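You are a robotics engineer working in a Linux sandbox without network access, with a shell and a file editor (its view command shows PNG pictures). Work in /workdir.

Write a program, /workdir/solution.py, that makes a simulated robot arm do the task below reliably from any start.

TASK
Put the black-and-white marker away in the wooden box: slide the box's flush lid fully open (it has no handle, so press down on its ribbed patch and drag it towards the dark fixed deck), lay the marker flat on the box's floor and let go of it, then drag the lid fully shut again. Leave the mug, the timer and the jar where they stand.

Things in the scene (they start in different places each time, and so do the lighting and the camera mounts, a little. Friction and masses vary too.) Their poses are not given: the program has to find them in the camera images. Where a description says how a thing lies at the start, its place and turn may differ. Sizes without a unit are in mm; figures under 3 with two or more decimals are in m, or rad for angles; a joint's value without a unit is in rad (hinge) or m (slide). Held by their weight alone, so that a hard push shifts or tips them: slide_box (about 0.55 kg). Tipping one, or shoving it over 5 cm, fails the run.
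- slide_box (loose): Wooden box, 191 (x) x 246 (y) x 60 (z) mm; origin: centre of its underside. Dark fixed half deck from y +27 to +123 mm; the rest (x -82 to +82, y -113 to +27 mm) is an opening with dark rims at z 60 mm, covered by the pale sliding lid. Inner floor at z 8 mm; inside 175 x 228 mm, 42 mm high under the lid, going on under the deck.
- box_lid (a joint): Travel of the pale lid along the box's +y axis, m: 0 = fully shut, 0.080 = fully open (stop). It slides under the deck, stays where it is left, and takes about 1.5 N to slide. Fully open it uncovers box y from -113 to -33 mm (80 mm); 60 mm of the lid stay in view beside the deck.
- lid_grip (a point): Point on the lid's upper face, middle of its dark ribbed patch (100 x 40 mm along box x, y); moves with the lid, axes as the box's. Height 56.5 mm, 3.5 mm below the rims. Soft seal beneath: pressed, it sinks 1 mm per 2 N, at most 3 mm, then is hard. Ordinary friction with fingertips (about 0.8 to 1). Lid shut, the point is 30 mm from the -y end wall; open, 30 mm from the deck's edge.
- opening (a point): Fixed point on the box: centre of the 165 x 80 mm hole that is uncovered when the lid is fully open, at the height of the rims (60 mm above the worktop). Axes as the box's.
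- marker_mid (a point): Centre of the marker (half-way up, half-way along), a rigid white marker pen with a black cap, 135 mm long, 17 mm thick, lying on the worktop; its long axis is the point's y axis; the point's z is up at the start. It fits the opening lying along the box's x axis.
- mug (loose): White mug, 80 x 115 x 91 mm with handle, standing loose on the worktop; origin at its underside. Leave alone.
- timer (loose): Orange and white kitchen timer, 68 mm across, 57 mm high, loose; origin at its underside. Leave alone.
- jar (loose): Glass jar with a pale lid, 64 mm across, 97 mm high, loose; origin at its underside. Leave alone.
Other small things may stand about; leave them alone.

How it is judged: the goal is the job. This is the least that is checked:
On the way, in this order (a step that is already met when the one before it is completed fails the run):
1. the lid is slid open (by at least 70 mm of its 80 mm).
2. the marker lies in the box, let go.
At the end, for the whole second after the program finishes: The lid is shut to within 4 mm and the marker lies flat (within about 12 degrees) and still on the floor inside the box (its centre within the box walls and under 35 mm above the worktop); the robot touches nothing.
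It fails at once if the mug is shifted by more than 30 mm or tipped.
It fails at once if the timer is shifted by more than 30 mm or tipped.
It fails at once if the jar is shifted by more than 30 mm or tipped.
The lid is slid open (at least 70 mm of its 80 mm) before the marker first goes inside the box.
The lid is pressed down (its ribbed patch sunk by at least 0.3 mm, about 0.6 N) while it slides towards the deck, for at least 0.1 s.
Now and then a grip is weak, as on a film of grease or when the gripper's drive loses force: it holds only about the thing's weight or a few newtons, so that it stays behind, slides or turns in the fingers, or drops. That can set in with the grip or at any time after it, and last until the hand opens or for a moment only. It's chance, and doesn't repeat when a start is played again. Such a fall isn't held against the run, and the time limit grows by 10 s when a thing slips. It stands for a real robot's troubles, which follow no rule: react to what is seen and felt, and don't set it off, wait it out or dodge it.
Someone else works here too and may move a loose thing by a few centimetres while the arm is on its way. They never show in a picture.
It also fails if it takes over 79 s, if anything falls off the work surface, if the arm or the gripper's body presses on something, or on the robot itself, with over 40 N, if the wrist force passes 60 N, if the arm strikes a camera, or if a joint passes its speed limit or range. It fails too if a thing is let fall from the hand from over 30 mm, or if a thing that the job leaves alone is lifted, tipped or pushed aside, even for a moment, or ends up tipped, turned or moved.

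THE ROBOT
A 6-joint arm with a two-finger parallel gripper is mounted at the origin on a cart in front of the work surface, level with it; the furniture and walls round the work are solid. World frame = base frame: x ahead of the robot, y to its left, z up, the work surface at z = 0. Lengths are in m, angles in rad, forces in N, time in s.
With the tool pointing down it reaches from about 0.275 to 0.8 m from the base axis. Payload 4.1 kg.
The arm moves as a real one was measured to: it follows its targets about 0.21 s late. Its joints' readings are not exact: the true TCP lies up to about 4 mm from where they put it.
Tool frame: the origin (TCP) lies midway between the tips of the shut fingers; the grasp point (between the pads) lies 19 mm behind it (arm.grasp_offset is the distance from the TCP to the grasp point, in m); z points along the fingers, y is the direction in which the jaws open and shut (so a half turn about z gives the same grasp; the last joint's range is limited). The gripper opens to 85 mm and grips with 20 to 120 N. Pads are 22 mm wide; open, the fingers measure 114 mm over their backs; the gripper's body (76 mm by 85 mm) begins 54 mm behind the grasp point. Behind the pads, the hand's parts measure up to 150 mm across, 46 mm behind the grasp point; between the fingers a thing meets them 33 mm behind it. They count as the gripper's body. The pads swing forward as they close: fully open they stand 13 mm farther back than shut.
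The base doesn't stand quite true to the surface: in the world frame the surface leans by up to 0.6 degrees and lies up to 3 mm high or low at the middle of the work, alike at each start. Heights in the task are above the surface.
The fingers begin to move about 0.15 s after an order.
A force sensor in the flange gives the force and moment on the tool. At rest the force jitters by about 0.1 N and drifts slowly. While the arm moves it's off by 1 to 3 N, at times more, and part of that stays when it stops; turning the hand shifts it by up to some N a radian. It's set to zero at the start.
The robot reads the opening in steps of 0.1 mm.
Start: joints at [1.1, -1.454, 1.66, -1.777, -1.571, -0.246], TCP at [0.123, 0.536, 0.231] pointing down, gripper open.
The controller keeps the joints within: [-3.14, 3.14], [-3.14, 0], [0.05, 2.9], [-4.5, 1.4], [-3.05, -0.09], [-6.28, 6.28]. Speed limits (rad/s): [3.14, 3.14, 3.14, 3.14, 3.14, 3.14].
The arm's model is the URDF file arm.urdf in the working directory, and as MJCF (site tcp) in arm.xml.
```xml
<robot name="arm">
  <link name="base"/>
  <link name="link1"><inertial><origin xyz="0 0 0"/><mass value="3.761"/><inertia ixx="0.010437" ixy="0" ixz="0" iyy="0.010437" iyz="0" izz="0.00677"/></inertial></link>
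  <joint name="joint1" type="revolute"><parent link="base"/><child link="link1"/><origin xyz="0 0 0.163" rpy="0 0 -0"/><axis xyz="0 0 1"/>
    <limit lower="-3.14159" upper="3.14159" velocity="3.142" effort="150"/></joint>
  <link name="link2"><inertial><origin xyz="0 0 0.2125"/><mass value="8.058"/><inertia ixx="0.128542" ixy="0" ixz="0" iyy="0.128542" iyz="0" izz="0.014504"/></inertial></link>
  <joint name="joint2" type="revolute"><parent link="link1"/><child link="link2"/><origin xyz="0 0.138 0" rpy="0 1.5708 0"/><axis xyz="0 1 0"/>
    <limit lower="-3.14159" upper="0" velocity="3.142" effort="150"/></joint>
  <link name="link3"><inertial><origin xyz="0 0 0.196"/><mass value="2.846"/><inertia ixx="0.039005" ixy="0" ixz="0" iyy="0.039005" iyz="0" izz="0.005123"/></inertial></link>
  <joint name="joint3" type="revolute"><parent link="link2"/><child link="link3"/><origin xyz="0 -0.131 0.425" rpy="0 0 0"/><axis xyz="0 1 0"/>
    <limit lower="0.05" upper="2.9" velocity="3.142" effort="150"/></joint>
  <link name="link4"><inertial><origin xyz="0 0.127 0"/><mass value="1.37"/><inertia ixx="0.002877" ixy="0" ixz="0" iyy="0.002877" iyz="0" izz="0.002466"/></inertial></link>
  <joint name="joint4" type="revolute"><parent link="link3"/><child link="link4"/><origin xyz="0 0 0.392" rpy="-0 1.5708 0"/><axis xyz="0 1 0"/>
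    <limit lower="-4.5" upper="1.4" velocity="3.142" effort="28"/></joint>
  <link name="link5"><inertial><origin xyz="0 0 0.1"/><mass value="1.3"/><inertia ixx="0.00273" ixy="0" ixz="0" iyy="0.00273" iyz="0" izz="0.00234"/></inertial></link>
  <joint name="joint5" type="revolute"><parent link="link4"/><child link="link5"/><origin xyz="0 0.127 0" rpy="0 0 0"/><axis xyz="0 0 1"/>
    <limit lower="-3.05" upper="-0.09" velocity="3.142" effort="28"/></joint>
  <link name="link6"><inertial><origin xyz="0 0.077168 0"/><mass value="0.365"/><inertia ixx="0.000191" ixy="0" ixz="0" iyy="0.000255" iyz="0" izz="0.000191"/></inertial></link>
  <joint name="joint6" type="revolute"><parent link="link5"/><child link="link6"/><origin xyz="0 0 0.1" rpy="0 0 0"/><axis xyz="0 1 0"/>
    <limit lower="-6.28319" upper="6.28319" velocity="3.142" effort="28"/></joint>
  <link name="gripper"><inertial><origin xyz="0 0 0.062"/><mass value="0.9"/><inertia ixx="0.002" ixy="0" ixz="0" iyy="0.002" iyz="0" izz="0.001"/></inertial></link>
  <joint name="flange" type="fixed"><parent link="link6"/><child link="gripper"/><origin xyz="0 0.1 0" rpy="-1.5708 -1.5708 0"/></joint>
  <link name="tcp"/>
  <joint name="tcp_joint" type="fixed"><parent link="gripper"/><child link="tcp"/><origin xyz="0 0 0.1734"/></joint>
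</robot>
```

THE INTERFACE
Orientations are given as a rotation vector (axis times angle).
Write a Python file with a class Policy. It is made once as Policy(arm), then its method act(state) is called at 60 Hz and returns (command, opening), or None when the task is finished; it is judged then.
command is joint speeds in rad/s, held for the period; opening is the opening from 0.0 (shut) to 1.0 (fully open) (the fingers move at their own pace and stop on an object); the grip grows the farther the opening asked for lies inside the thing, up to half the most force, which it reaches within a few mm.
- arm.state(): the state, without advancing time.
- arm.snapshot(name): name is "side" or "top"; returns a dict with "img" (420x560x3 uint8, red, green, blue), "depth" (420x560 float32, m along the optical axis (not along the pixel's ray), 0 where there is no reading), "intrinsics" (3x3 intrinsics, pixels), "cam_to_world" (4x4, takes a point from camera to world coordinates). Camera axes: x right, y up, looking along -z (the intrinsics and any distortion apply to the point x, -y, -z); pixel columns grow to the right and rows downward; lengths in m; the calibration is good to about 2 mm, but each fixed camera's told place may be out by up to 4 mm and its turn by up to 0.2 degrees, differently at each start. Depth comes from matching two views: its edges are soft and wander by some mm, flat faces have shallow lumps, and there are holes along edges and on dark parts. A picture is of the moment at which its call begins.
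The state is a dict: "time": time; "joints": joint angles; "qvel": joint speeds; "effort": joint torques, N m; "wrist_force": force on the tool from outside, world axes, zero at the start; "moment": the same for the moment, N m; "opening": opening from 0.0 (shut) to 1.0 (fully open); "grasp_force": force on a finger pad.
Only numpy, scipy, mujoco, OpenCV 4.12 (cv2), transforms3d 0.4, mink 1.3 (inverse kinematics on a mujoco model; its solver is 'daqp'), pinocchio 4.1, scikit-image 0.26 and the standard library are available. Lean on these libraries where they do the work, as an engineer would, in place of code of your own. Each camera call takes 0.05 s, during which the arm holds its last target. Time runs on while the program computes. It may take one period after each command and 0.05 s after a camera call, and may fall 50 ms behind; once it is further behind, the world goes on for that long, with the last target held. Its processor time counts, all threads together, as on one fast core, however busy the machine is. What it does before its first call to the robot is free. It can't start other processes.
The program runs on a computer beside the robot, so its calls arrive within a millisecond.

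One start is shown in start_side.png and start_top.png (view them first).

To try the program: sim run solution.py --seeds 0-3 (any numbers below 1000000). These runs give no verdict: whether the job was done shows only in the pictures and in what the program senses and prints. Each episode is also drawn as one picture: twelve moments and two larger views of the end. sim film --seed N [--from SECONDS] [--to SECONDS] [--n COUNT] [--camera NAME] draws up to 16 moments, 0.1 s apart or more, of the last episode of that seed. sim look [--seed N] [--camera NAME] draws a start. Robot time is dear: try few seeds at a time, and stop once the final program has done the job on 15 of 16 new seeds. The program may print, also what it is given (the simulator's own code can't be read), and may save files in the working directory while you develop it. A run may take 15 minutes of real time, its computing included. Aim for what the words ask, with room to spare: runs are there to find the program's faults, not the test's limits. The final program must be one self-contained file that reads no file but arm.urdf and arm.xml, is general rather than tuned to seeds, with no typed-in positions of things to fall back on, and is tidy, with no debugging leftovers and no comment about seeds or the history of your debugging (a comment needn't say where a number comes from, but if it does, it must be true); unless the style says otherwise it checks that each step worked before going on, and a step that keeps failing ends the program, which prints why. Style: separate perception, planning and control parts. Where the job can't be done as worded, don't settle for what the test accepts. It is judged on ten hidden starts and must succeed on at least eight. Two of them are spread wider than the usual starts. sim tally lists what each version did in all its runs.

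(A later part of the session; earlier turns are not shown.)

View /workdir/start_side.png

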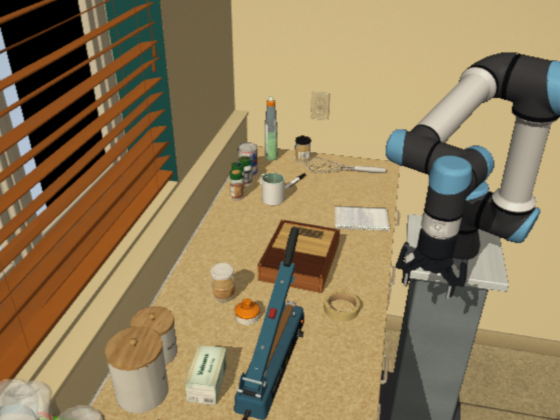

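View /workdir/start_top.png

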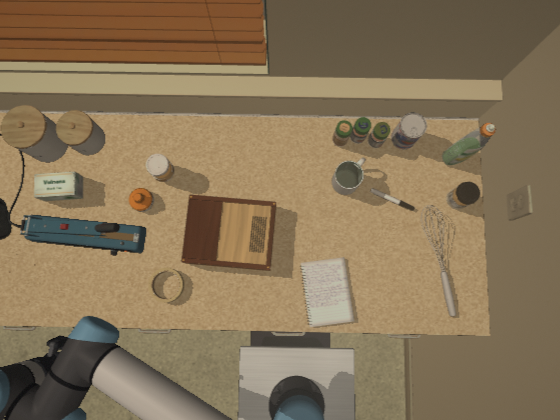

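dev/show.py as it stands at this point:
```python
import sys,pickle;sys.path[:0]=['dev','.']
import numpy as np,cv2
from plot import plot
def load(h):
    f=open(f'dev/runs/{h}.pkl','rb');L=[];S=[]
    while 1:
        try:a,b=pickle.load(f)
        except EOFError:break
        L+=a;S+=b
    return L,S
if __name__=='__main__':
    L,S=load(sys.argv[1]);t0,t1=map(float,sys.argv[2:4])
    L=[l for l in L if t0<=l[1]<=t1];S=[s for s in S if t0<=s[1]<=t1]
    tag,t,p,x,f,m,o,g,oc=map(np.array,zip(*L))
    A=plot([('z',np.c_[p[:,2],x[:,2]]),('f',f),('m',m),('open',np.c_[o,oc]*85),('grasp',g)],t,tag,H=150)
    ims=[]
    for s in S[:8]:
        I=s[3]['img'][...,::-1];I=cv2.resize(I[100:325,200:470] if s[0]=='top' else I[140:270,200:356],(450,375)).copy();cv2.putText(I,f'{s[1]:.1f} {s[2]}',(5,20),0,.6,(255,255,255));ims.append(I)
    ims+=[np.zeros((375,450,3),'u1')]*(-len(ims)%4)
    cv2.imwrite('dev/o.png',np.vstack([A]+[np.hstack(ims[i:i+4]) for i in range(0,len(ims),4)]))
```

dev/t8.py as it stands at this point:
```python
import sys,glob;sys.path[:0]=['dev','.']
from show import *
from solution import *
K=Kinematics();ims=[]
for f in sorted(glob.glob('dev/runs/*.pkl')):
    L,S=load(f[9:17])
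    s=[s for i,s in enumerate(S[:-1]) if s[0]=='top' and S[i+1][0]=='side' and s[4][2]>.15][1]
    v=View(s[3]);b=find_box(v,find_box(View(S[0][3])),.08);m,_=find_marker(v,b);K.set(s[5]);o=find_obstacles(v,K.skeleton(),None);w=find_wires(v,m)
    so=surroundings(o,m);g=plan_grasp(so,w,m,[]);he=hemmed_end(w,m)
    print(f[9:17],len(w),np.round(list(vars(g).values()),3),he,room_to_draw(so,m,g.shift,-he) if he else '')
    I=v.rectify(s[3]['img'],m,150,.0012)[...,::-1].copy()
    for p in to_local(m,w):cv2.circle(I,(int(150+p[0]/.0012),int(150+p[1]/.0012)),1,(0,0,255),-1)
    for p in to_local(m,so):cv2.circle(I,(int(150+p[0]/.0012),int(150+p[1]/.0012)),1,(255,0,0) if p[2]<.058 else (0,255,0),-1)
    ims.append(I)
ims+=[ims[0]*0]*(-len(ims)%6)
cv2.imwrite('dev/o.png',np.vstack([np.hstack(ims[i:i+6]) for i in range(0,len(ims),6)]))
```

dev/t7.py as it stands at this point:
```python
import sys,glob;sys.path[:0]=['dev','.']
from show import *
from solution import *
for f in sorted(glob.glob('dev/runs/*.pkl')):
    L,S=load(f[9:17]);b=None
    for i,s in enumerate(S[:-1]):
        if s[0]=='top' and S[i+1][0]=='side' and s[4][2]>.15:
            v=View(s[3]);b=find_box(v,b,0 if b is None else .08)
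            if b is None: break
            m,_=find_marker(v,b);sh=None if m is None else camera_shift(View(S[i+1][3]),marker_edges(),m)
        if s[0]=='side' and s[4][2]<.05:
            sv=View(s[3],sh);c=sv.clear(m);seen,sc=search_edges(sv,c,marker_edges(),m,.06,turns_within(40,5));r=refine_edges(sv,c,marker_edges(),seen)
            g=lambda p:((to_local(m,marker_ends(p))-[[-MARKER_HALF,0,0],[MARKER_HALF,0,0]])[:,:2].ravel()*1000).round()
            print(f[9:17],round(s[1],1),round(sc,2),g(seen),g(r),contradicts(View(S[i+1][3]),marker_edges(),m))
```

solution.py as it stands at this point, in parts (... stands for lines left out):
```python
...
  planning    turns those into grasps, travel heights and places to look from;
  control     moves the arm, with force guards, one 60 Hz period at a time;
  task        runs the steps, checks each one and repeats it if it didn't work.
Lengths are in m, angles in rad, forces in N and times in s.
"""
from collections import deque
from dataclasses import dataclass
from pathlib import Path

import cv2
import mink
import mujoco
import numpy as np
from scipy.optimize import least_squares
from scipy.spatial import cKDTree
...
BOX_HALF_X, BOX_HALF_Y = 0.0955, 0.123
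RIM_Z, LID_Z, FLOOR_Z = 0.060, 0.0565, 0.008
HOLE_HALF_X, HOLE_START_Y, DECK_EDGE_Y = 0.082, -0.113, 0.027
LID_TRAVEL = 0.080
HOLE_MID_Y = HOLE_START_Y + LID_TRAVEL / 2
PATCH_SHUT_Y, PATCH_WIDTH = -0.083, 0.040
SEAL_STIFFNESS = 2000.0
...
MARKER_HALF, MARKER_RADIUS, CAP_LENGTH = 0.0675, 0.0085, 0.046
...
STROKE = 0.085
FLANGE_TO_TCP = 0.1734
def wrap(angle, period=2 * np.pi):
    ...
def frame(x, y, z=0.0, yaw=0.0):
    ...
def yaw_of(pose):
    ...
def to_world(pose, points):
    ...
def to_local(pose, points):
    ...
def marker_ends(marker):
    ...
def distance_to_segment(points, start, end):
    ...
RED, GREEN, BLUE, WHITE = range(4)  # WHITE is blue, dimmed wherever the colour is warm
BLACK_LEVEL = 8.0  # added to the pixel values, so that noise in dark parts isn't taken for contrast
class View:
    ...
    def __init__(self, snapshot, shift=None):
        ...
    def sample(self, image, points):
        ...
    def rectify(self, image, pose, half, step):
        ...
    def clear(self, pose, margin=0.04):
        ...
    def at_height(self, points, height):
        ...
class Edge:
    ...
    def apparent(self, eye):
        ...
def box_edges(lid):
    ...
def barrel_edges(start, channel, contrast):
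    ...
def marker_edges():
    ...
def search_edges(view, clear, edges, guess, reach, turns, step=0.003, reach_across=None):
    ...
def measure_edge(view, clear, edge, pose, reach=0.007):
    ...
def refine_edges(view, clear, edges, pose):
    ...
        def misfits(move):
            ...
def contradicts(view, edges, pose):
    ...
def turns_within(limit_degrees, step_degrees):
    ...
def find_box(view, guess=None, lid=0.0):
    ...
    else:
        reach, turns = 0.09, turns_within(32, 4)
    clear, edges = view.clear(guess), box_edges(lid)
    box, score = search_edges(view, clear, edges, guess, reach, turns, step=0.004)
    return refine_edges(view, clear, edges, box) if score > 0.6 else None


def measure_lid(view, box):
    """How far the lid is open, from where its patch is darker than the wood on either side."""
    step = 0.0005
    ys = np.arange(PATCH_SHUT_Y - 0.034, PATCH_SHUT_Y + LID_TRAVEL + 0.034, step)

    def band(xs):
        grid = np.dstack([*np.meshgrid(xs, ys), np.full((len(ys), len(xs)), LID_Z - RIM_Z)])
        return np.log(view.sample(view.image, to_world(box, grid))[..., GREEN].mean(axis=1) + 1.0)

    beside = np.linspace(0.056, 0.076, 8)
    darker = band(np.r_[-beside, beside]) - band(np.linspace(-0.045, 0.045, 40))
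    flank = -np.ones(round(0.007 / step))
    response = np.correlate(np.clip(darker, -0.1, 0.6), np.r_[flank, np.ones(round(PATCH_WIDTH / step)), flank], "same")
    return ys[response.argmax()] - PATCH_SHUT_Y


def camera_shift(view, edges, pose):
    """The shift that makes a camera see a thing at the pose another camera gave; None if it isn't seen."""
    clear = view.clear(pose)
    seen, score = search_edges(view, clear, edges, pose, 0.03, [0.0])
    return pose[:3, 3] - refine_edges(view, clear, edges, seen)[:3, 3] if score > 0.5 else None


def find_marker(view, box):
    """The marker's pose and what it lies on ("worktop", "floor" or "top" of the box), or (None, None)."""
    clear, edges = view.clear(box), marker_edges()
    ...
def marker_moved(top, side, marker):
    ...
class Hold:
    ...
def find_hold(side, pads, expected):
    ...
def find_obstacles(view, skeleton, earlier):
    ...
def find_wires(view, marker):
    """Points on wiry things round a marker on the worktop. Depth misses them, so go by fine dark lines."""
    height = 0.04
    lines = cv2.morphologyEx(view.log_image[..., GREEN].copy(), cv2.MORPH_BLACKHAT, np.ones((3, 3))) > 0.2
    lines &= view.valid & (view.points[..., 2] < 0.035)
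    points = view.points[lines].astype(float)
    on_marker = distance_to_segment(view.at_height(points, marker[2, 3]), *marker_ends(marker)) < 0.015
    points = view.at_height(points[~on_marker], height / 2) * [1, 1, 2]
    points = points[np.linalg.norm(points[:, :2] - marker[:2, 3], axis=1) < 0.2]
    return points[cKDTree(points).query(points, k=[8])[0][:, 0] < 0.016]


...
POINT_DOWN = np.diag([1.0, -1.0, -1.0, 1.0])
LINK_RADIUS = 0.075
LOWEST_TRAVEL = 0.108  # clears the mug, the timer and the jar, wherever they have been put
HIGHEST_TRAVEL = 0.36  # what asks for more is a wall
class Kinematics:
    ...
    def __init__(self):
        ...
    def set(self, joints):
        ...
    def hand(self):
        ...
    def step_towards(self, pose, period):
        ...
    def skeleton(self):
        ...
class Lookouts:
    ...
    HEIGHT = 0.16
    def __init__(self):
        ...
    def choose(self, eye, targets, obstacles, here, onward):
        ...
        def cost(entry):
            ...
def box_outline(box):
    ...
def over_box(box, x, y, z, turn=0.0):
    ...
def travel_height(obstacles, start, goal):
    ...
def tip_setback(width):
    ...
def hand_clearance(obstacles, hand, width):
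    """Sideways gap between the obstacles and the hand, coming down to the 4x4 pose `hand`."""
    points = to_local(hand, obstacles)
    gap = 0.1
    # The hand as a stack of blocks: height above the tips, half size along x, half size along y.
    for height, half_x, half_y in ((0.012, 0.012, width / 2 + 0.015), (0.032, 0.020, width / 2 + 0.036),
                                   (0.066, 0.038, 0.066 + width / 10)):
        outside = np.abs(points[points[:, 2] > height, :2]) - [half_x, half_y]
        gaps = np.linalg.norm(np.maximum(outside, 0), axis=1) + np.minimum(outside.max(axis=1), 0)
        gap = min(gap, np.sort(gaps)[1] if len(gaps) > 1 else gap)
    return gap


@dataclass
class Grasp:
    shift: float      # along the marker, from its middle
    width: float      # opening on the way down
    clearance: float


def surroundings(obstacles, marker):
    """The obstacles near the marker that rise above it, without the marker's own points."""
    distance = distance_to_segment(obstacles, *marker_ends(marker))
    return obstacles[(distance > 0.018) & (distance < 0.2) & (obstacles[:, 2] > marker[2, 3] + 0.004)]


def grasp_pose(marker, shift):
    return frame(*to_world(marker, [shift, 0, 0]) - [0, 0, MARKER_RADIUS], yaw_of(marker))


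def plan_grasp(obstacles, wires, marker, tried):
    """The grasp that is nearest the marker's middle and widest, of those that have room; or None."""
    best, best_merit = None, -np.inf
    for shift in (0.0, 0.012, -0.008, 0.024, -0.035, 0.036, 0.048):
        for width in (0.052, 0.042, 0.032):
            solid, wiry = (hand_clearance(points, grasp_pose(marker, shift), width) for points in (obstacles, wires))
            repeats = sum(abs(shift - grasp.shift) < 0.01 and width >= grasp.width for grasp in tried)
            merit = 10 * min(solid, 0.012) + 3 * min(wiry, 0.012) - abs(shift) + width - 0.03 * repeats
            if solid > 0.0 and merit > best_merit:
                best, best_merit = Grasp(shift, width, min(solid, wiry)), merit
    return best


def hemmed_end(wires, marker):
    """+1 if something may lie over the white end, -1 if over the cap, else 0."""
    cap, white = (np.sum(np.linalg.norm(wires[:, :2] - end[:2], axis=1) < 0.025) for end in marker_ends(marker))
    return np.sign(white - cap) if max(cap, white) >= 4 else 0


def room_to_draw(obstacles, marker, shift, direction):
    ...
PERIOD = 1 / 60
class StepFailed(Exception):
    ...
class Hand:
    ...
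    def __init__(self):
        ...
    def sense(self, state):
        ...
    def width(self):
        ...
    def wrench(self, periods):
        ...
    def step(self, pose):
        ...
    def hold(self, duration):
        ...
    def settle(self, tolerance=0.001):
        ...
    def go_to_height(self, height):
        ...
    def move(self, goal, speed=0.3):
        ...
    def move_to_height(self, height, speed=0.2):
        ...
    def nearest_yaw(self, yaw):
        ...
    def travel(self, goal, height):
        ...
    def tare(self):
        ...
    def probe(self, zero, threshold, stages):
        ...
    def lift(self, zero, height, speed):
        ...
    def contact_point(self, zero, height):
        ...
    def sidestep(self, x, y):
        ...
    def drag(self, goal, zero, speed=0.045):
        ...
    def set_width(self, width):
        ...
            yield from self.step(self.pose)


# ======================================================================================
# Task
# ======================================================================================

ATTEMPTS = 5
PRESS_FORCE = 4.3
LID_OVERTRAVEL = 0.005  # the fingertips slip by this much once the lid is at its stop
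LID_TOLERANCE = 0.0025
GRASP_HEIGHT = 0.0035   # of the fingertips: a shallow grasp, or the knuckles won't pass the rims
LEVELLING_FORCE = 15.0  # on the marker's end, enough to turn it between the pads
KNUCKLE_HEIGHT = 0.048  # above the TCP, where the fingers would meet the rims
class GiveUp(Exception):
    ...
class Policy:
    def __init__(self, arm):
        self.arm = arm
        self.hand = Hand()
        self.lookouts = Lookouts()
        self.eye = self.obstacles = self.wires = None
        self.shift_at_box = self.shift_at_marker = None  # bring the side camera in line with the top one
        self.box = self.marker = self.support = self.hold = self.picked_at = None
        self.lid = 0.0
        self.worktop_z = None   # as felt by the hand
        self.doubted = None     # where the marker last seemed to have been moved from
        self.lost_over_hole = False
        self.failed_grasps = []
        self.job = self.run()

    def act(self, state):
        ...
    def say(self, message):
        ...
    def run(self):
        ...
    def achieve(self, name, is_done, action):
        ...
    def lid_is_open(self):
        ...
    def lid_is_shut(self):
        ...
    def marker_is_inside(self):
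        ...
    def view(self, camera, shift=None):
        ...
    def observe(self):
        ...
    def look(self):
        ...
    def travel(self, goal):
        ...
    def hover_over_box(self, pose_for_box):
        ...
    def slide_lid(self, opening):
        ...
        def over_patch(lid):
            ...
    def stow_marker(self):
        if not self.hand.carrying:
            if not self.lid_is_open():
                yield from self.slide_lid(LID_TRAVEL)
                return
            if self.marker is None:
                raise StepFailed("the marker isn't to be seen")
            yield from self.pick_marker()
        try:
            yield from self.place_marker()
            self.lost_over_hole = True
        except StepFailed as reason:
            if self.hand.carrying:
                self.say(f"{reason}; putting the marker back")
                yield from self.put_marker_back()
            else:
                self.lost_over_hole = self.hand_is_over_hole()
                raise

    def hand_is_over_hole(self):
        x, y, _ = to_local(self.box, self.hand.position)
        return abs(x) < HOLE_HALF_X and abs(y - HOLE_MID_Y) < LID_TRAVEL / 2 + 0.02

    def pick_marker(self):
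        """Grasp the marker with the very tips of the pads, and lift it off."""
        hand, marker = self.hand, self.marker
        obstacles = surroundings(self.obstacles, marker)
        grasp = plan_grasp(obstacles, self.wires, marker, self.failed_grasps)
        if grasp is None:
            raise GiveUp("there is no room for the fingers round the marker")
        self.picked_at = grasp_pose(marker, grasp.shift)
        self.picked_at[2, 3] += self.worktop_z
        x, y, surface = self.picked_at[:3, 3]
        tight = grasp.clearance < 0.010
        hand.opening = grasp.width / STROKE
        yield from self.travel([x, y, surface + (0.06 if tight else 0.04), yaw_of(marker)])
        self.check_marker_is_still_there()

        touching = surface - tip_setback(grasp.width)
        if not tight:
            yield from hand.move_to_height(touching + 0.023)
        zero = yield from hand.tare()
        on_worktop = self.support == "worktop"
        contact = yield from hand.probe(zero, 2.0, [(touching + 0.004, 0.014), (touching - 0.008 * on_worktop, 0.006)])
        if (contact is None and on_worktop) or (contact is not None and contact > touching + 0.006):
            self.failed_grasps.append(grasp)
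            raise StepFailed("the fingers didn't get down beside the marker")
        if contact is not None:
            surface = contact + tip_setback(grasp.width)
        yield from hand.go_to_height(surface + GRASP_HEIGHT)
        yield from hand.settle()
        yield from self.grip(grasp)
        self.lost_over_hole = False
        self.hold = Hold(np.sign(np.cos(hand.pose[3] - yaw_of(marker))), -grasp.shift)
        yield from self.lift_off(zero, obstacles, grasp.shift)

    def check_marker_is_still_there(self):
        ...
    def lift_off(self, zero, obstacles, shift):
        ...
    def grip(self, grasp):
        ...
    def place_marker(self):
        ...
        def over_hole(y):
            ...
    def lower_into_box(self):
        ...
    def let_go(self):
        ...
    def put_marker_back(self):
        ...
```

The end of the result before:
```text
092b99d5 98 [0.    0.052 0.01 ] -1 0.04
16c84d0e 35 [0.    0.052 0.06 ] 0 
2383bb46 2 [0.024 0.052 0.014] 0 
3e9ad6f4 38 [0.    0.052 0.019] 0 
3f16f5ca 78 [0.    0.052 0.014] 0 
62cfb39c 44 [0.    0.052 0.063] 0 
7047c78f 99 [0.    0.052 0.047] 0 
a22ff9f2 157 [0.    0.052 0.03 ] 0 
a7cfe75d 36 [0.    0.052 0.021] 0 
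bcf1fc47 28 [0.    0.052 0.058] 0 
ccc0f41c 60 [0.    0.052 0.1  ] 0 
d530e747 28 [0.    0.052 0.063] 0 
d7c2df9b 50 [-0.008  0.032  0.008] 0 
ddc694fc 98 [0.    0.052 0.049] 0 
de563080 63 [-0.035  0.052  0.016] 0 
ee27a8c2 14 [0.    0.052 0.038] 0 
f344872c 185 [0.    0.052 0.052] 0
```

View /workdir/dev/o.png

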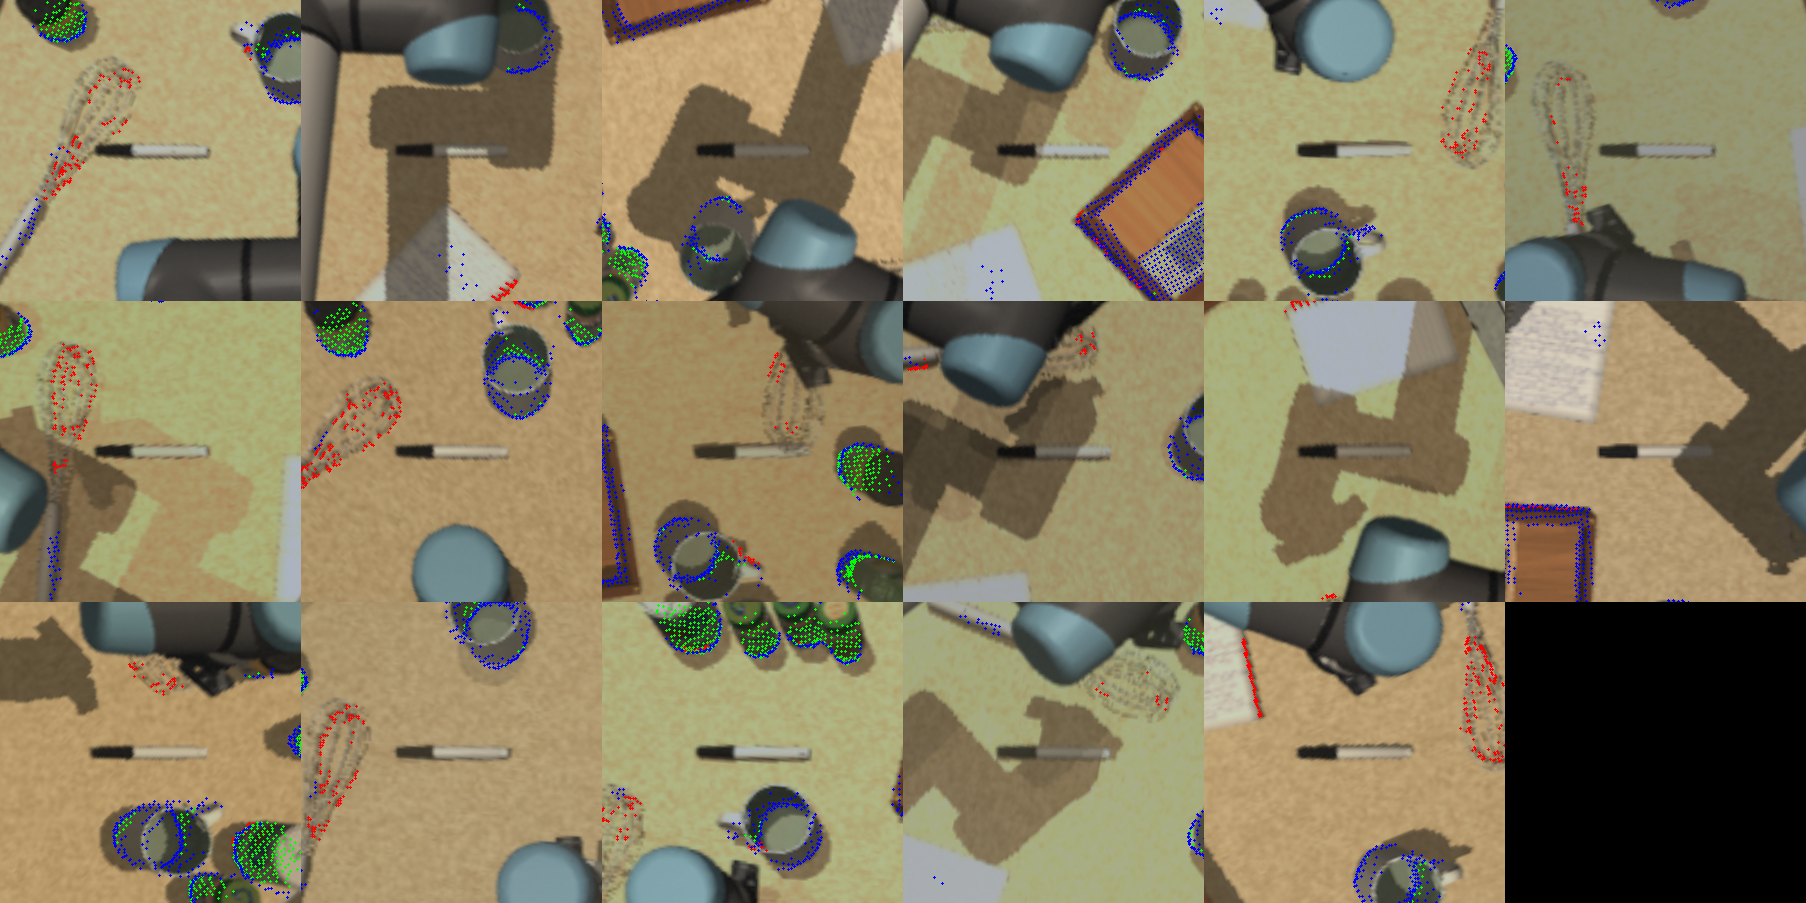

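```bash
cd /workdir; python - <<'E'
exec(open('dev/ed.py').read())
rep("np.ones((3, 3))) > 0.2","np.ones((3, 3))) > 0.13")
rep('''                                   (0.066, 0.038, 0.066 + width / 10)):''','''                                   (0.062, 0.020, 0.064 + width / 12), (0.070, 0.038, 0.043)):''')
cut("def surroundings","def grasp_pose",'''def surroundings(obstacles, box, marker):
    """The obstacles near the marker that rise above it, without the marker's own points.

    The box is put in by its known shape. Depth reads thin walls such as the mug's much too
    low, so whatever else stands up is taken to be as tall as the hand is wide.
    """
    distance = distance_to_segment(obstacles, *marker_ends(marker))
    on_box = np.all(np.abs(to_local(box, obstacles)[:, :2]) < [BOX_HALF_X + 0.012, BOX_HALF_Y + 0.012], axis=1)
    points = obstacles[(distance > 0.018) & (distance < 0.3) & ~on_box]
    upright = cKDTree(points[points[:, 2] > 0.045, :2]).query(points[:, :2])[0] < 0.025
    points[upright & (points[:, 2] > 0.025), 2] = 0.15
    corners = to_world(box, np.array([[-1, -1, 0], [1, -1, 0], [1, 1, 0], [-1, 1, 0]]) * [BOX_HALF_X, BOX_HALF_Y, 0])
    points = np.concatenate([points, *(np.linspace(corners[i - 1], corners[i], 80) for i in range(4))])
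    return points[points[:, 2] > marker[2, 3] + 0.004]


''')
rep("as tall as the hand is wide","tall")
rep("def hemmed_end",'''def plan_push(obstacles, wires, marker):
    """Start and end pose of the shortest push on an end that brings the marker to where it can be grasped."""
    everything = np.r_[obstacles, wires]
    for distance, direction, aside in product(np.arange(0.04, 0.15, 0.02), (1, -1), (0.0, 0.007, -0.007)):
        pushed = marker @ frame(direction * distance, 0)
        front = to_world(marker, [[direction * x, 0, 0] for x in (MARKER_HALF + 0.01, MARKER_HALF + distance)])
        stroke = [marker @ frame(direction * (x - MARKER_HALF - 0.012), aside, -MARKER_RADIUS, np.pi / 2)
                  for x in np.linspace(-0.016, distance, 6)]
        if (distance_to_segment(everything[:, :2], *front[:, :2]).min() > 0.011
                and min(hand_clearance(everything, pose, 0.0) for pose in stroke) > 0.003):
            grasp = plan_grasp(obstacles, wires, pushed, [])
            if grasp is not None and grasp.clearance > 0.010:
                return stroke[0], stroke[-1]
    return None


def hemmed_end''')
rep("from pathlib","from itertools import product\nfrom pathlib")
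rep('''    for shift in (0.0, 0.012, -0.008, 0.024, -0.035, 0.036, 0.048):
        for width in (0.052, 0.042, 0.032):
            solid, wiry = (hand_clearance(points, grasp_pose(marker, shift), width) for points in (obstacles, wires))
            repeats = sum(abs(shift - grasp.shift) < 0.01 and width >= grasp.width for grasp in tried)
            merit = 10 * min(solid, 0.012) + 3 * min(wiry, 0.012) - abs(shift) + width - 0.03 * repeats
            if solid > 0.0 and merit > best_merit:
                best, best_merit = Grasp(shift, width, min(solid, wiry)), merit
''','''    for shift, width in product((0.0, 0.012, -0.008, 0.024, -0.035, 0.036, 0.048, -0.048), (0.052, 0.042, 0.032)):
        solid, wiry = (hand_clearance(points, grasp_pose(marker, shift), width) for points in (obstacles, wires))
        repeats = sum(abs(shift - grasp.shift) < 0.01 and width >= grasp.width for grasp in tried)
        merit = 10 * min(solid, 0.012) + 3 * min(wiry, 0.012) - abs(shift) + width - 0.03 * repeats
        if solid > 0.0 and merit > best_merit:
            best, best_merit = Grasp(shift, width, min(solid, wiry)), merit
''')
rep('''            yield from self.pick_marker()
''','''            obstacles = surroundings(self.obstacles, self.box, self.marker)
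            grasp = plan_grasp(obstacles, self.wires, self.marker, self.failed_grasps)
            if grasp is None or grasp.clearance < 0.005:
                stroke = plan_push(obstacles, self.wires, self.marker)
                if stroke is not None:
                    yield from self.push_marker(*stroke)
                    return
            if grasp is None:
                raise GiveUp("there is no room for the fingers round the marker")
            yield from self.pick_marker(grasp, obstacles)
''')
cut("    def pick_marker","        self.picked_at = ",'''    def push_marker(self, start, end):
        """Push the marker along its axis with the shut fingertips."""
        hand = self.hand
        self.say("no room to grasp the marker; pushing it clear")
        hand.opening = 0.0
        yield from self.travel([*start[:2, 3], self.worktop_z + 0.04, yaw_of(start)])
        self.check_marker_is_still_there()
        zero = yield from hand.tare()
        contact = yield from hand.probe(zero, 2.0, [(self.worktop_z + 0.004, 0.014), (self.worktop_z - 0.008, 0.006)])
        if contact is None or contact > self.worktop_z + 0.006:
            raise StepFailed("the fingers didn't get down behind the marker")
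        yield from hand.move_to_height(contact + 0.003)
        yield from hand.move([*end[:2, 3], *hand.pose[2:]], speed=0.06)
        yield from hand.move([*to_world(frame(*hand.pose), [0, 0, 0.02])[:3], hand.pose[3]], speed=0.06)

    def pick_marker(self, grasp, obstacles):
        """Grasp the marker with the very tips of the pads, and lift it off."""
        hand, marker = self.hand, self.marker
''')
rep("hand.move([*to_world(frame(*hand.pose), [0, 0, 0.02])[:3], hand.pose[3]], speed=0.06)","hand.move_to_height(contact + 0.025, speed=0.06)")
rep("ATTEMPTS = 5","ATTEMPTS = 6")
save()
E
sed -i 's/surroundings(o,m)/surroundings(o,b,m)/; s/he,room_to_draw/plan_push(so,w,m) is not None,he,room_to_draw/' dev/t8.py; python dev/t8.py
```

View /workdir/dev/o.png

```text
092b99d5 288 [0.012 0.052 0.009] False -1 0.04
16c84d0e 51 [0.    0.052 0.015] True 0 
2383bb46 23 [0.024 0.052 0.018] True 0 
3e9ad6f4 57 [0.    0.052 0.019] False 0 
3f16f5ca 267 [0.    0.052 0.011] False 0 
62cfb39c 211 [0.    0.052 0.049] False -1 0.04
7047c78f 330 [0.    0.052 0.043] False -1 0.04
a22ff9f2 313 [0.    0.052 0.021] False -1 0.02
a7cfe75d 171 [-0.035  0.052  0.022] False 1 0.04
bcf1fc47 70 [0.    0.052 0.032] True 0 
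ccc0f41c 104 [0.    0.052 0.1  ] True 0 
d530e747 39 [0.    0.052 0.058] True 0 
d7c2df9b 121 [-0.048  0.052  0.008] True 0 
ddc694fc 297 [0.    0.052 0.043] False 0 
de563080 162 [-0.035  0.052  0.014] True 0 
ee27a8c2 216 [0.    0.052 0.02 ] True 0 
f344872c 338 [0.    0.052 0.046] True 0
```

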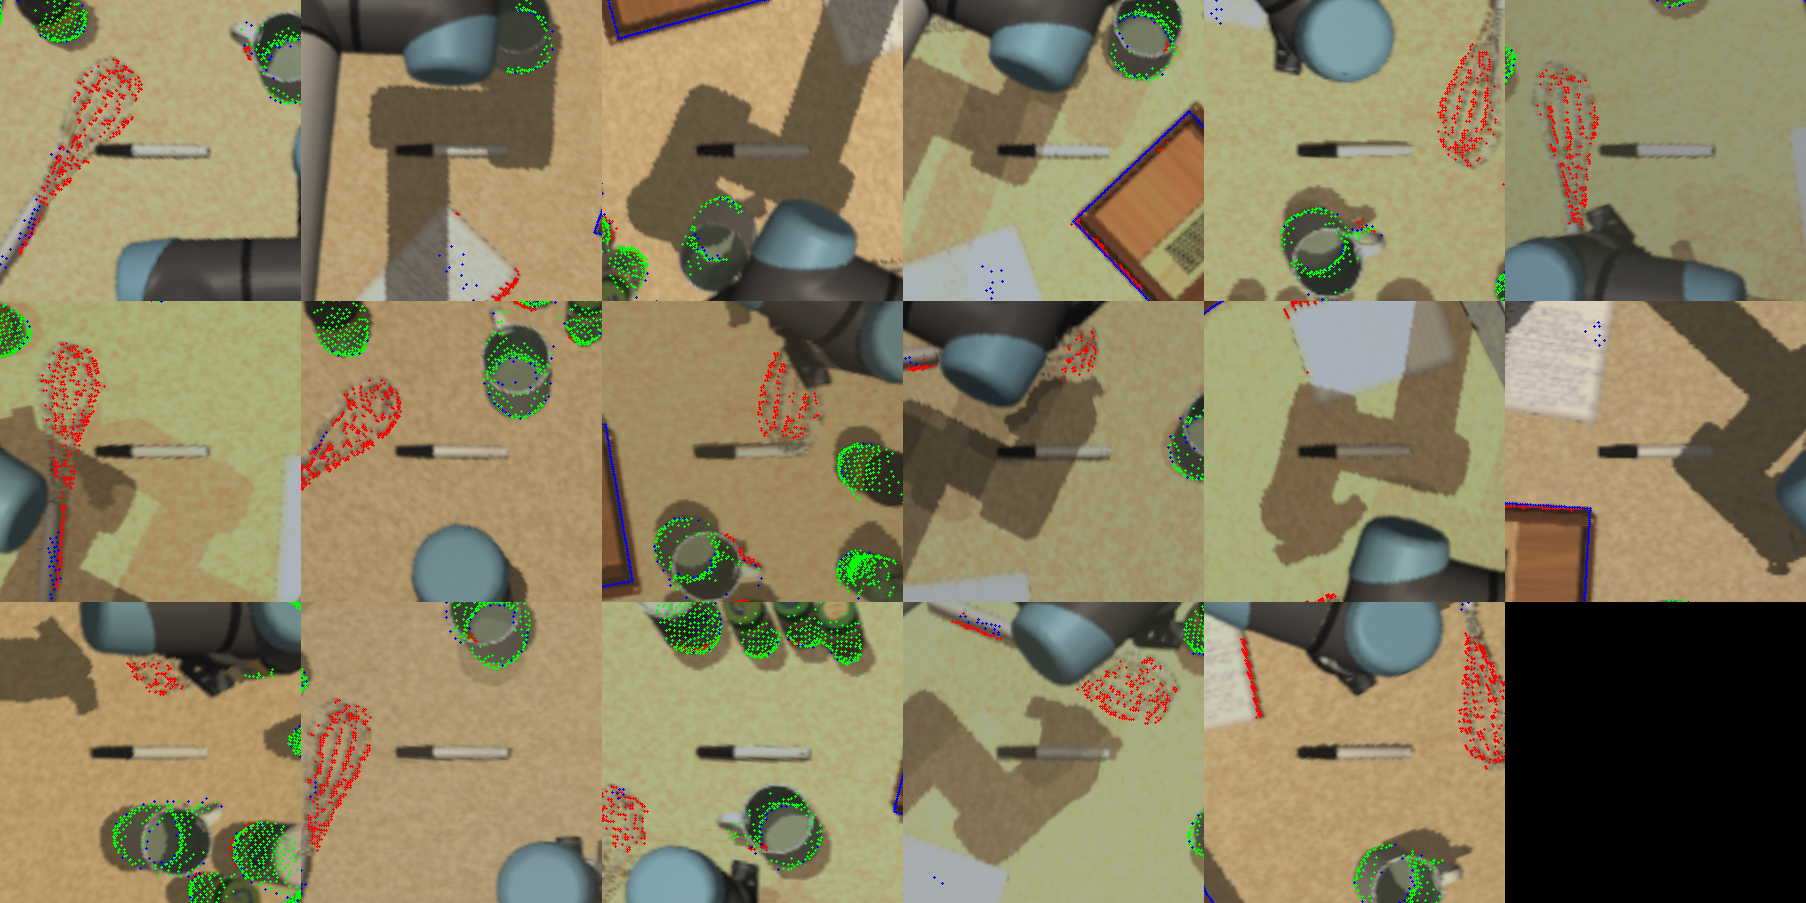

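```bash
cd /workdir; cat > dev/mkinj.py <<'E'
import sys
open(f'/workdir/dev/inj_{sys.argv[1]}.py','w').write(open('/workdir/dev/dbg.py').read()+f'''
_Q=Policy
class Policy(_Q):
    t0=None
    def act(s,st):
        r=super().act(st);h=s.hand
        if r is None: return r
        if s.t0 is None and h.carrying:
            x,y,_=to_local(s.box,h.position);z=h.position[2]
            if {sys.argv[2]}: s.t0=st['time'];s.say(f'INJECT at {{x:.3f}} {{y:.3f}} {{z:.3f}}')
        if s.t0 is not None and st['time']<s.t0+.15: return r[0],0.27
        return r
''')
E
cat > dev/run.sh <<'E'
#!/bin/bash
sim run $1 --seeds $2 | grep -v -E "contact z 5[3-6].* end [34]|drawn|: done$|printed:|not done yet"
E
chmod +x dev/run.sh; dev/run.sh dev/dbg.py 17; dev/run.sh dev/dbg.py 5;dev/run.sh dev/dbg.py 8; python dev/mkinj.py a "y>-0.215 and z>.09"; dev/run.sh dev/inj_a.py 20-21
```

```text
seed 17: ran (39.08 s, 1.43 s of it while the program computed)
  peaks (forces smoothed over 0.04 s; joint_speed as a share of its limit): {'wrist_N': 8.35, 'joint_speed': 0.68}
      0.0 s:    box [603.1, -41.0, -4.6] lid 1.0 marker [545.9, -328.1, -84.8] worktop hand [0.12 0.54 0.23] shift [-3.5 12.8  0. ]
    /workdir/dev/runs/a7cfe75d.pkl
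     11.6 s:    box [603.1, -41.0, -4.6] lid 80.0 marker [545.8, -328.0, -84.8] worktop hand [ 0.38 -0.32  0.16]
             grasp [-0.035  0.052  0.019]
             contact z -4.8 end -12.7 F [1.5 1.1 5.9] at [27. 79.] [39. 81.]
     17.4 s: drawing the marker out from under something
             held (-1, 37.4, 0.8, '')
             contact z 11.1 end 2.2 F [1.1 0.3 4.8] at [ 21. -46.] [ 33. -41.]
     28.5 s:    box [603.1, -41.0, -4.6] lid 80.0 marker [593.9, -113.2, -3.0] floor hand [ 0.49 -0.23  0.16] inbox [ -3. -73. -44.]
     37.3 s:    box [603.1, -40.9, -4.6] lid 0.0 marker None None hand [ 0.53 -0.25  0.16]
     37.3 s: done: the marker is in the box and the lid is shut
1 run
seed 5: ran (37.68 s, 1.31 s of it while the program computed)
  peaks (forces smoothed over 0.04 s; joint_speed as a share of its limit): {'wrist_N': 14.9, 'joint_speed': 0.58}
      0.0 s:    box [472.3, 154.7, -7.5] lid 3.5 marker [386.7, -197.8, -153.1] worktop hand [0.12 0.54 0.23] shift [-1.9  1.6  0. ]
    /workdir/dev/runs/ccc0f41c.pkl
     10.9 s:    box [472.3, 154.7, -7.5] lid 80.5 marker [386.6, -198.0, -153.3] worktop hand [ 0.44 -0.31  0.16]
             grasp [0.    0.052 0.1  ]
             contact z -3.8 end -11.2 F [-1.5  2.9  9.4] at [-5. 62.] [-16.  74.]
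             held (-1, -1.8, -0.5, '')
             contact z 12.3 end 3.8 F [-2.3 -0.7  6.5] at [-22.   8.] [-38.   4.]
     27.3 s:    box [472.3, 154.7, -7.5] lid 80.5 marker [463.4, 83.2, 169.9] floor hand [0.28 0.2  0.16] inbox [  1. -72. -44.]
     36.0 s:    box [472.3, 154.6, -7.6] lid 1.0 marker None None hand [ 0.45 -0.08  0.16]
     36.0 s: done: the marker is in the box and the lid is shut
1 run
seed 8: ran (42.02 s, 2.05 s of it while the program computed)
  peaks (forces smoothed over 0.04 s; joint_speed as a share of its limit): {'wrist_N': 12.23, 'joint_speed': 0.66}; upsets: ['marker was moved 16 mm at 12.5 s']
      0.0 s:    box [572.3, 50.0, -3.7] lid 1.0 marker [418.6, -291.5, 94.7] worktop hand [0.12 0.54 0.23] shift [-0.4 13.2  0. ]
    /workdir/dev/runs/7047c78f.pkl
     11.7 s:    box [572.3, 50.0, -3.7] lid 80.0 marker [418.6, -291.5, 94.7] worktop hand [ 0.27 -0.27  0.16]
             grasp [0.    0.052 0.043]
     13.5 s: lay the marker in the box: the marker seems to have been moved
     15.2 s:    box [572.3, 50.0, -3.8] lid 80.0 marker [427.6, -278.4, 94.7] worktop hand [ 0.3  -0.35  0.16]
             grasp [0.    0.052 0.054]
             contact z -4.4 end -12.0 F [2.8 2.  8.5] at [33. 32.] [46. 45.]
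             held (1, 2.1, 2.6, '')
             contact z 11.5 end 3.0 F [1.7 0.1 5.4] at [  9. -36.] [ 24. -30.]
     31.4 s:    box [572.3, 49.7, -3.7] lid 80.5 marker [567.8, -24.1, 176.7] floor hand [ 0.6  -0.16  0.16] inbox [  0. -74. -44.]
     40.3 s:    box [572.3, 49.7, -3.7] lid 0.5 marker None None hand [ 0.6  -0.16  0.16]
     40.3 s: done: the marker is in the box and the lid is shut
1 run
seed 20: ran (76.71 s, 3.74 s of it while the program computed)
  peaks (forces smoothed over 0.04 s; joint_speed as a share of its limit): {'wrist_N': 13.42, 'joint_speed': 0.67}; upsets: ['marker was moved 26 mm at 11.9 s']
      0.0 s:    box [641.7, 114.0, -1.3] lid 0.5 marker [426.0, -244.2, -85.2] worktop hand [0.12 0.54 0.23] shift [-7.1  4.8  0. ]
    /workdir/dev/runs/5bd6a818.pkl
     11.2 s:    box [641.8, 114.0, -1.2] lid 80.0 marker [426.0, -244.2, -85.2] worktop hand [0.38 0.   0.16]
             grasp [0.    0.052 0.057]
     13.3 s: lay the marker in the box: the marker seems to have been moved
     15.0 s:    box [641.9, 113.9, -1.2] lid 80.0 marker [404.6, -228.7, -85.1] worktop hand [ 0.44 -0.37  0.16]
             grasp [0.    0.052 0.079]
             contact z -4.0 end -11.9 F [2.7 1.8 8.6] at [33. 41.] [46. 52.]
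     22.9 s: INJECT at -0.118 -0.210 0.109
     23.3 s: lay the marker in the box: the marker slipped out of the fingers
     24.8 s:    box [641.4, 113.8, -1.0] lid 80.0 marker [599.3, -48.4, -7.5] worktop hand [ 0.61 -0.11  0.16]
             grasp None
             grasp None
             grasp None
             grasp None
             grasp [-0.048  0.052  0.005]
             grasp [-0.048  0.052  0.005]
             grasp None
             grasp None
             grasp None
             grasp [-0.035  0.052  0.011]
     24.8 s: no room to grasp the marker; pushing it clear
             contact z -1.0 end -8.4 F [-0.3  2.3  4.9] at [49. 12.] [39. 40.]
     34.5 s:    box [641.2, 113.8, -1.0] lid 68.5 marker [543.0, -40.3, -8.0] worktop hand [ 0.61 -0.11  0.16]
     41.6 s:    box [641.2, 113.8, -1.0] lid 80.0 marker [543.0, -40.3, -8.0] worktop hand [ 0.61 -0.11  0.16]
             grasp [-0.048  0.052  0.02 ]
             contact z -3.6 end -11.8 F [2.1 0.1 6.2] at [ 69. -52.] [ 80. -49.]
             held (-1, 48.6, 0.3, '')
             contact z 13.5 end 3.2 F [ 0.7 -1.6  3.9] at [-16. -26.] [ -5. -49.]
     54.8 s: a finger meets a rim
             contact z 14.5 end 3.2 F [1.1 0.1 3.9] at [-18.  -7.] [-1. -0.]
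     55.6 s: a finger meets a rim
             contact z 13.2 end 3.2 F [ 0.9 -0.9  3.9] at [  0. -15.] [ 13. -22.]
     59.3 s:    box [641.8, 113.5, -1.2] lid 68.5 marker [639.1, 42.4, 0.6] floor hand [ 0.57 -0.1   0.16] inbox [ -1. -71. -44.]
     67.8 s:    box [641.2, 113.5, -1.0] lid 6.0 marker None None hand [ 0.61 -0.11  0.16]
     75.0 s:    box [641.2, 113.5, -1.0] lid -1.0 marker None None hand [ 0.61 -0.11  0.16]
     75.0 s: done: the marker is in the box and the lid is shut
seed 21: ran (32.87 s, 2.12 s of it while the program computed)
  peaks (forces smoothed over 0.04 s; joint_speed as a share of its limit): {'wrist_N': 10.78, 'joint_speed': 0.71}
      0.0 s:    box [590.6, 96.0, -14.3] lid 2.0 marker [517.3, -265.2, -42.3] worktop hand [0.12 0.54 0.23] shift [9.9 2.3 0. ]
    /workdir/dev/runs/1100a156.pkl
     11.6 s:    box [590.5, 96.1, -14.3] lid 79.5 marker [517.3, -265.1, -42.3] worktop hand [ 0.41 -0.35  0.16]
             grasp [-0.008  0.052  0.014]
             contact z -4.7 end -12.0 F [3.2 0.2 7.4] at [40. 25.] [59. 25.]
     20.1 s: INJECT at 0.004 -0.210 0.108
     20.6 s: lay the marker in the box: the marker slipped out of the fingers
     22.1 s:    box [590.6, 95.9, -14.2] lid 79.5 marker [593.0, 53.2, -21.7] floor hand [ 0.52 -0.14  0.16] inbox [ 13. -41. -44.]
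     30.9 s:    box [590.7, 96.1, -14.3] lid 0.0 marker None None hand [ 0.52 -0.14  0.16]
     30.9 s: done: the marker is in the box and the lid is shut
2 run
```

```bash
cd /workdir; cat > dev/t9.py <<'E'
import sys,glob;sys.path[:0]=['dev','.']
from show import *
from solution import *
L,S=load(sys.argv[1]);b=None;ims=[];lid=0
for i,s in enumerate(S[:-1]):
    if s[0]=='top' and S[i+1][0]=='side' and s[4][2]>.15:
        v=View(s[3]);b=find_box(v,b,lid);lid=measure_lid(v,b)
        I=v.rectify(s[3]['img'],b,220,.001)[...,::-1].copy();cv2.putText(I,f'{s[1]:.1f} {lid*1000:.1f}',(5,20),0,.6,(255,255,255));ims.append(I)
ims+=[ims[0]*0]*(-len(ims)%4)
cv2.imwrite('dev/o.png',np.vstack([np.hstack(ims[i:i+4]) for i in range(0,len(ims),4)]))
E
python dev/t9.py 5bd6a818
```

View /workdir/dev/o.png

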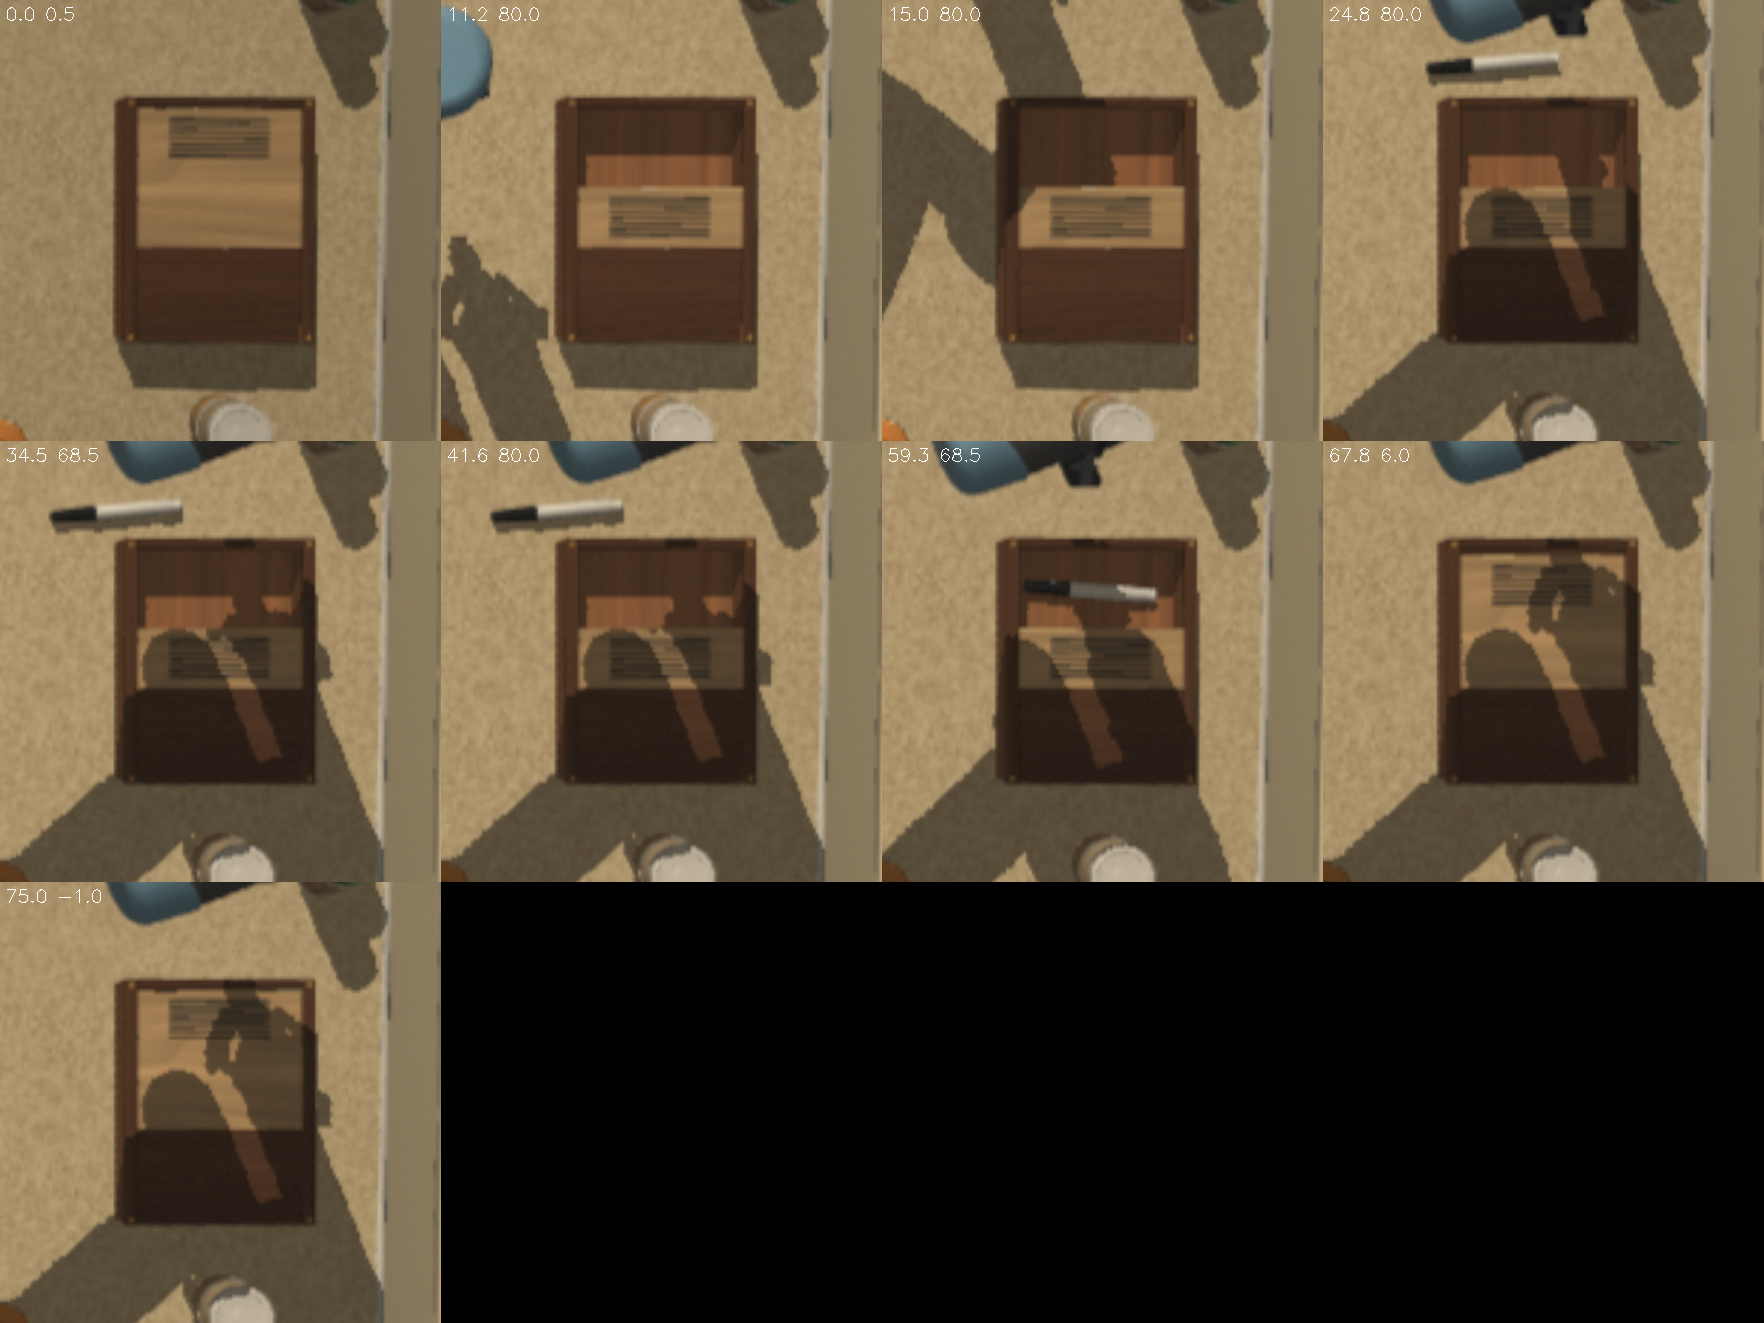

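```bash
cd /workdir; python - <<'E'
exec(open('dev/ed.py').read())
cut("def measure_lid","def camera_shift",'''def measure_lid(view, box):
    """How far the lid is open, from the straight edges of its patch and its front; shadows have few such."""
    step, blur = 0.0005, 8
    ys = np.arange(HOLE_START_Y - 0.012, DECK_EDGE_Y + 0.006, step)
    openings = np.arange(-0.004, LID_TRAVEL + 0.004, step)
    kernel = np.r_[-np.ones(blur), 0, np.ones(blur)][:, None] / blur

    def rise(xs, y):
        """For each opening: how well the lid brightens, over xs, across the line that is at y when shut."""
        grid = np.dstack([*np.meshgrid(xs, ys), np.full((len(ys), len(xs)), LID_Z - RIM_Z)])
        steps = cv2.filter2D(view.sample(view.log_image, to_world(box, grid))[..., GREEN], -1, kernel)
        return np.interp(y + openings, ys, np.tanh(steps / 0.4).mean(axis=1))

    on_patch, beside = np.linspace(-0.045, 0.045, 30), np.outer([-1, 1], np.linspace(0.056, 0.076, 8)).ravel()
    front, back = PATCH_SHUT_Y - PATCH_WIDTH / 2, PATCH_SHUT_Y + PATCH_WIDTH / 2
    match = (rise(beside, HOLE_START_Y) - rise(on_patch, front) + rise(on_patch, back)
             - np.abs(rise(beside, front)) - np.abs(rise(beside, back)))
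    return openings[match.argmax()]


''')
save()
E
cat > dev/t10.py <<'E'
import sys,glob;sys.path[:0]=['dev','.']
from show import *
from solution import *
for f in sorted(glob.glob('dev/runs/*.pkl')):
    L,S=load(f[9:17]);b=None;lid=0;r=[]
    for i,s in enumerate(S[:-1]):
        if s[0]=='top' and S[i+1][0]=='side' and s[4][2]>.15:
            v=View(s[3]);b=find_box(v,b,.08 if b is not None else 0);lid=measure_lid(v,b);r.append(round(float(lid*1000),1))
    print(f[9:17],r)
E
python dev/t10.py
```

```text
092b99d5 [4.0, 80.5, 80.0, 0.0]
1100a156 [1.5, 79.5, 79.5, -1.0]
16c84d0e [0.0, 80.0, 80.0, 0.0]
2383bb46 [2.5, 80.0, 80.0, 0.0]
3e9ad6f4 [4.5, 80.0, 80.0, 0.0]
3f16f5ca [1.5, 80.0, 80.0, 80.0, -0.5]
5bd6a818 [0.5, 79.5, 79.5, 80.5, 80.0, 80.5, 79.5, 6.5, 0.0]
62cfb39c [4.0, 80.5, 80.5, 0.0]
7047c78f [1.0, 80.5, 80.5, 80.5, 0.5]
a22ff9f2 [1.5, 81.0, 81.0, 81.0, 0.5]
a7cfe75d [1.0, 80.0, 80.0, 0.0]
bcf1fc47 [1.5, 80.5, 80.5, 0.0]
ccc0f41c [3.5, 80.0, 80.0, 0.0]
d530e747 [0.0, 80.0, 80.0, 0.0]
d7c2df9b [4.0, 79.5, 79.5, -0.5]
ddc694fc [1.5, 80.5, 80.5, 80.5, 80.5, 0.0]
de563080 [3.0, 79.5, 79.5, -0.5]
ee27a8c2 [0.5, 80.0, 80.0, 0.0]
f344872c [2.5, 80.5, 80.5, 80.5, 0.5]
```

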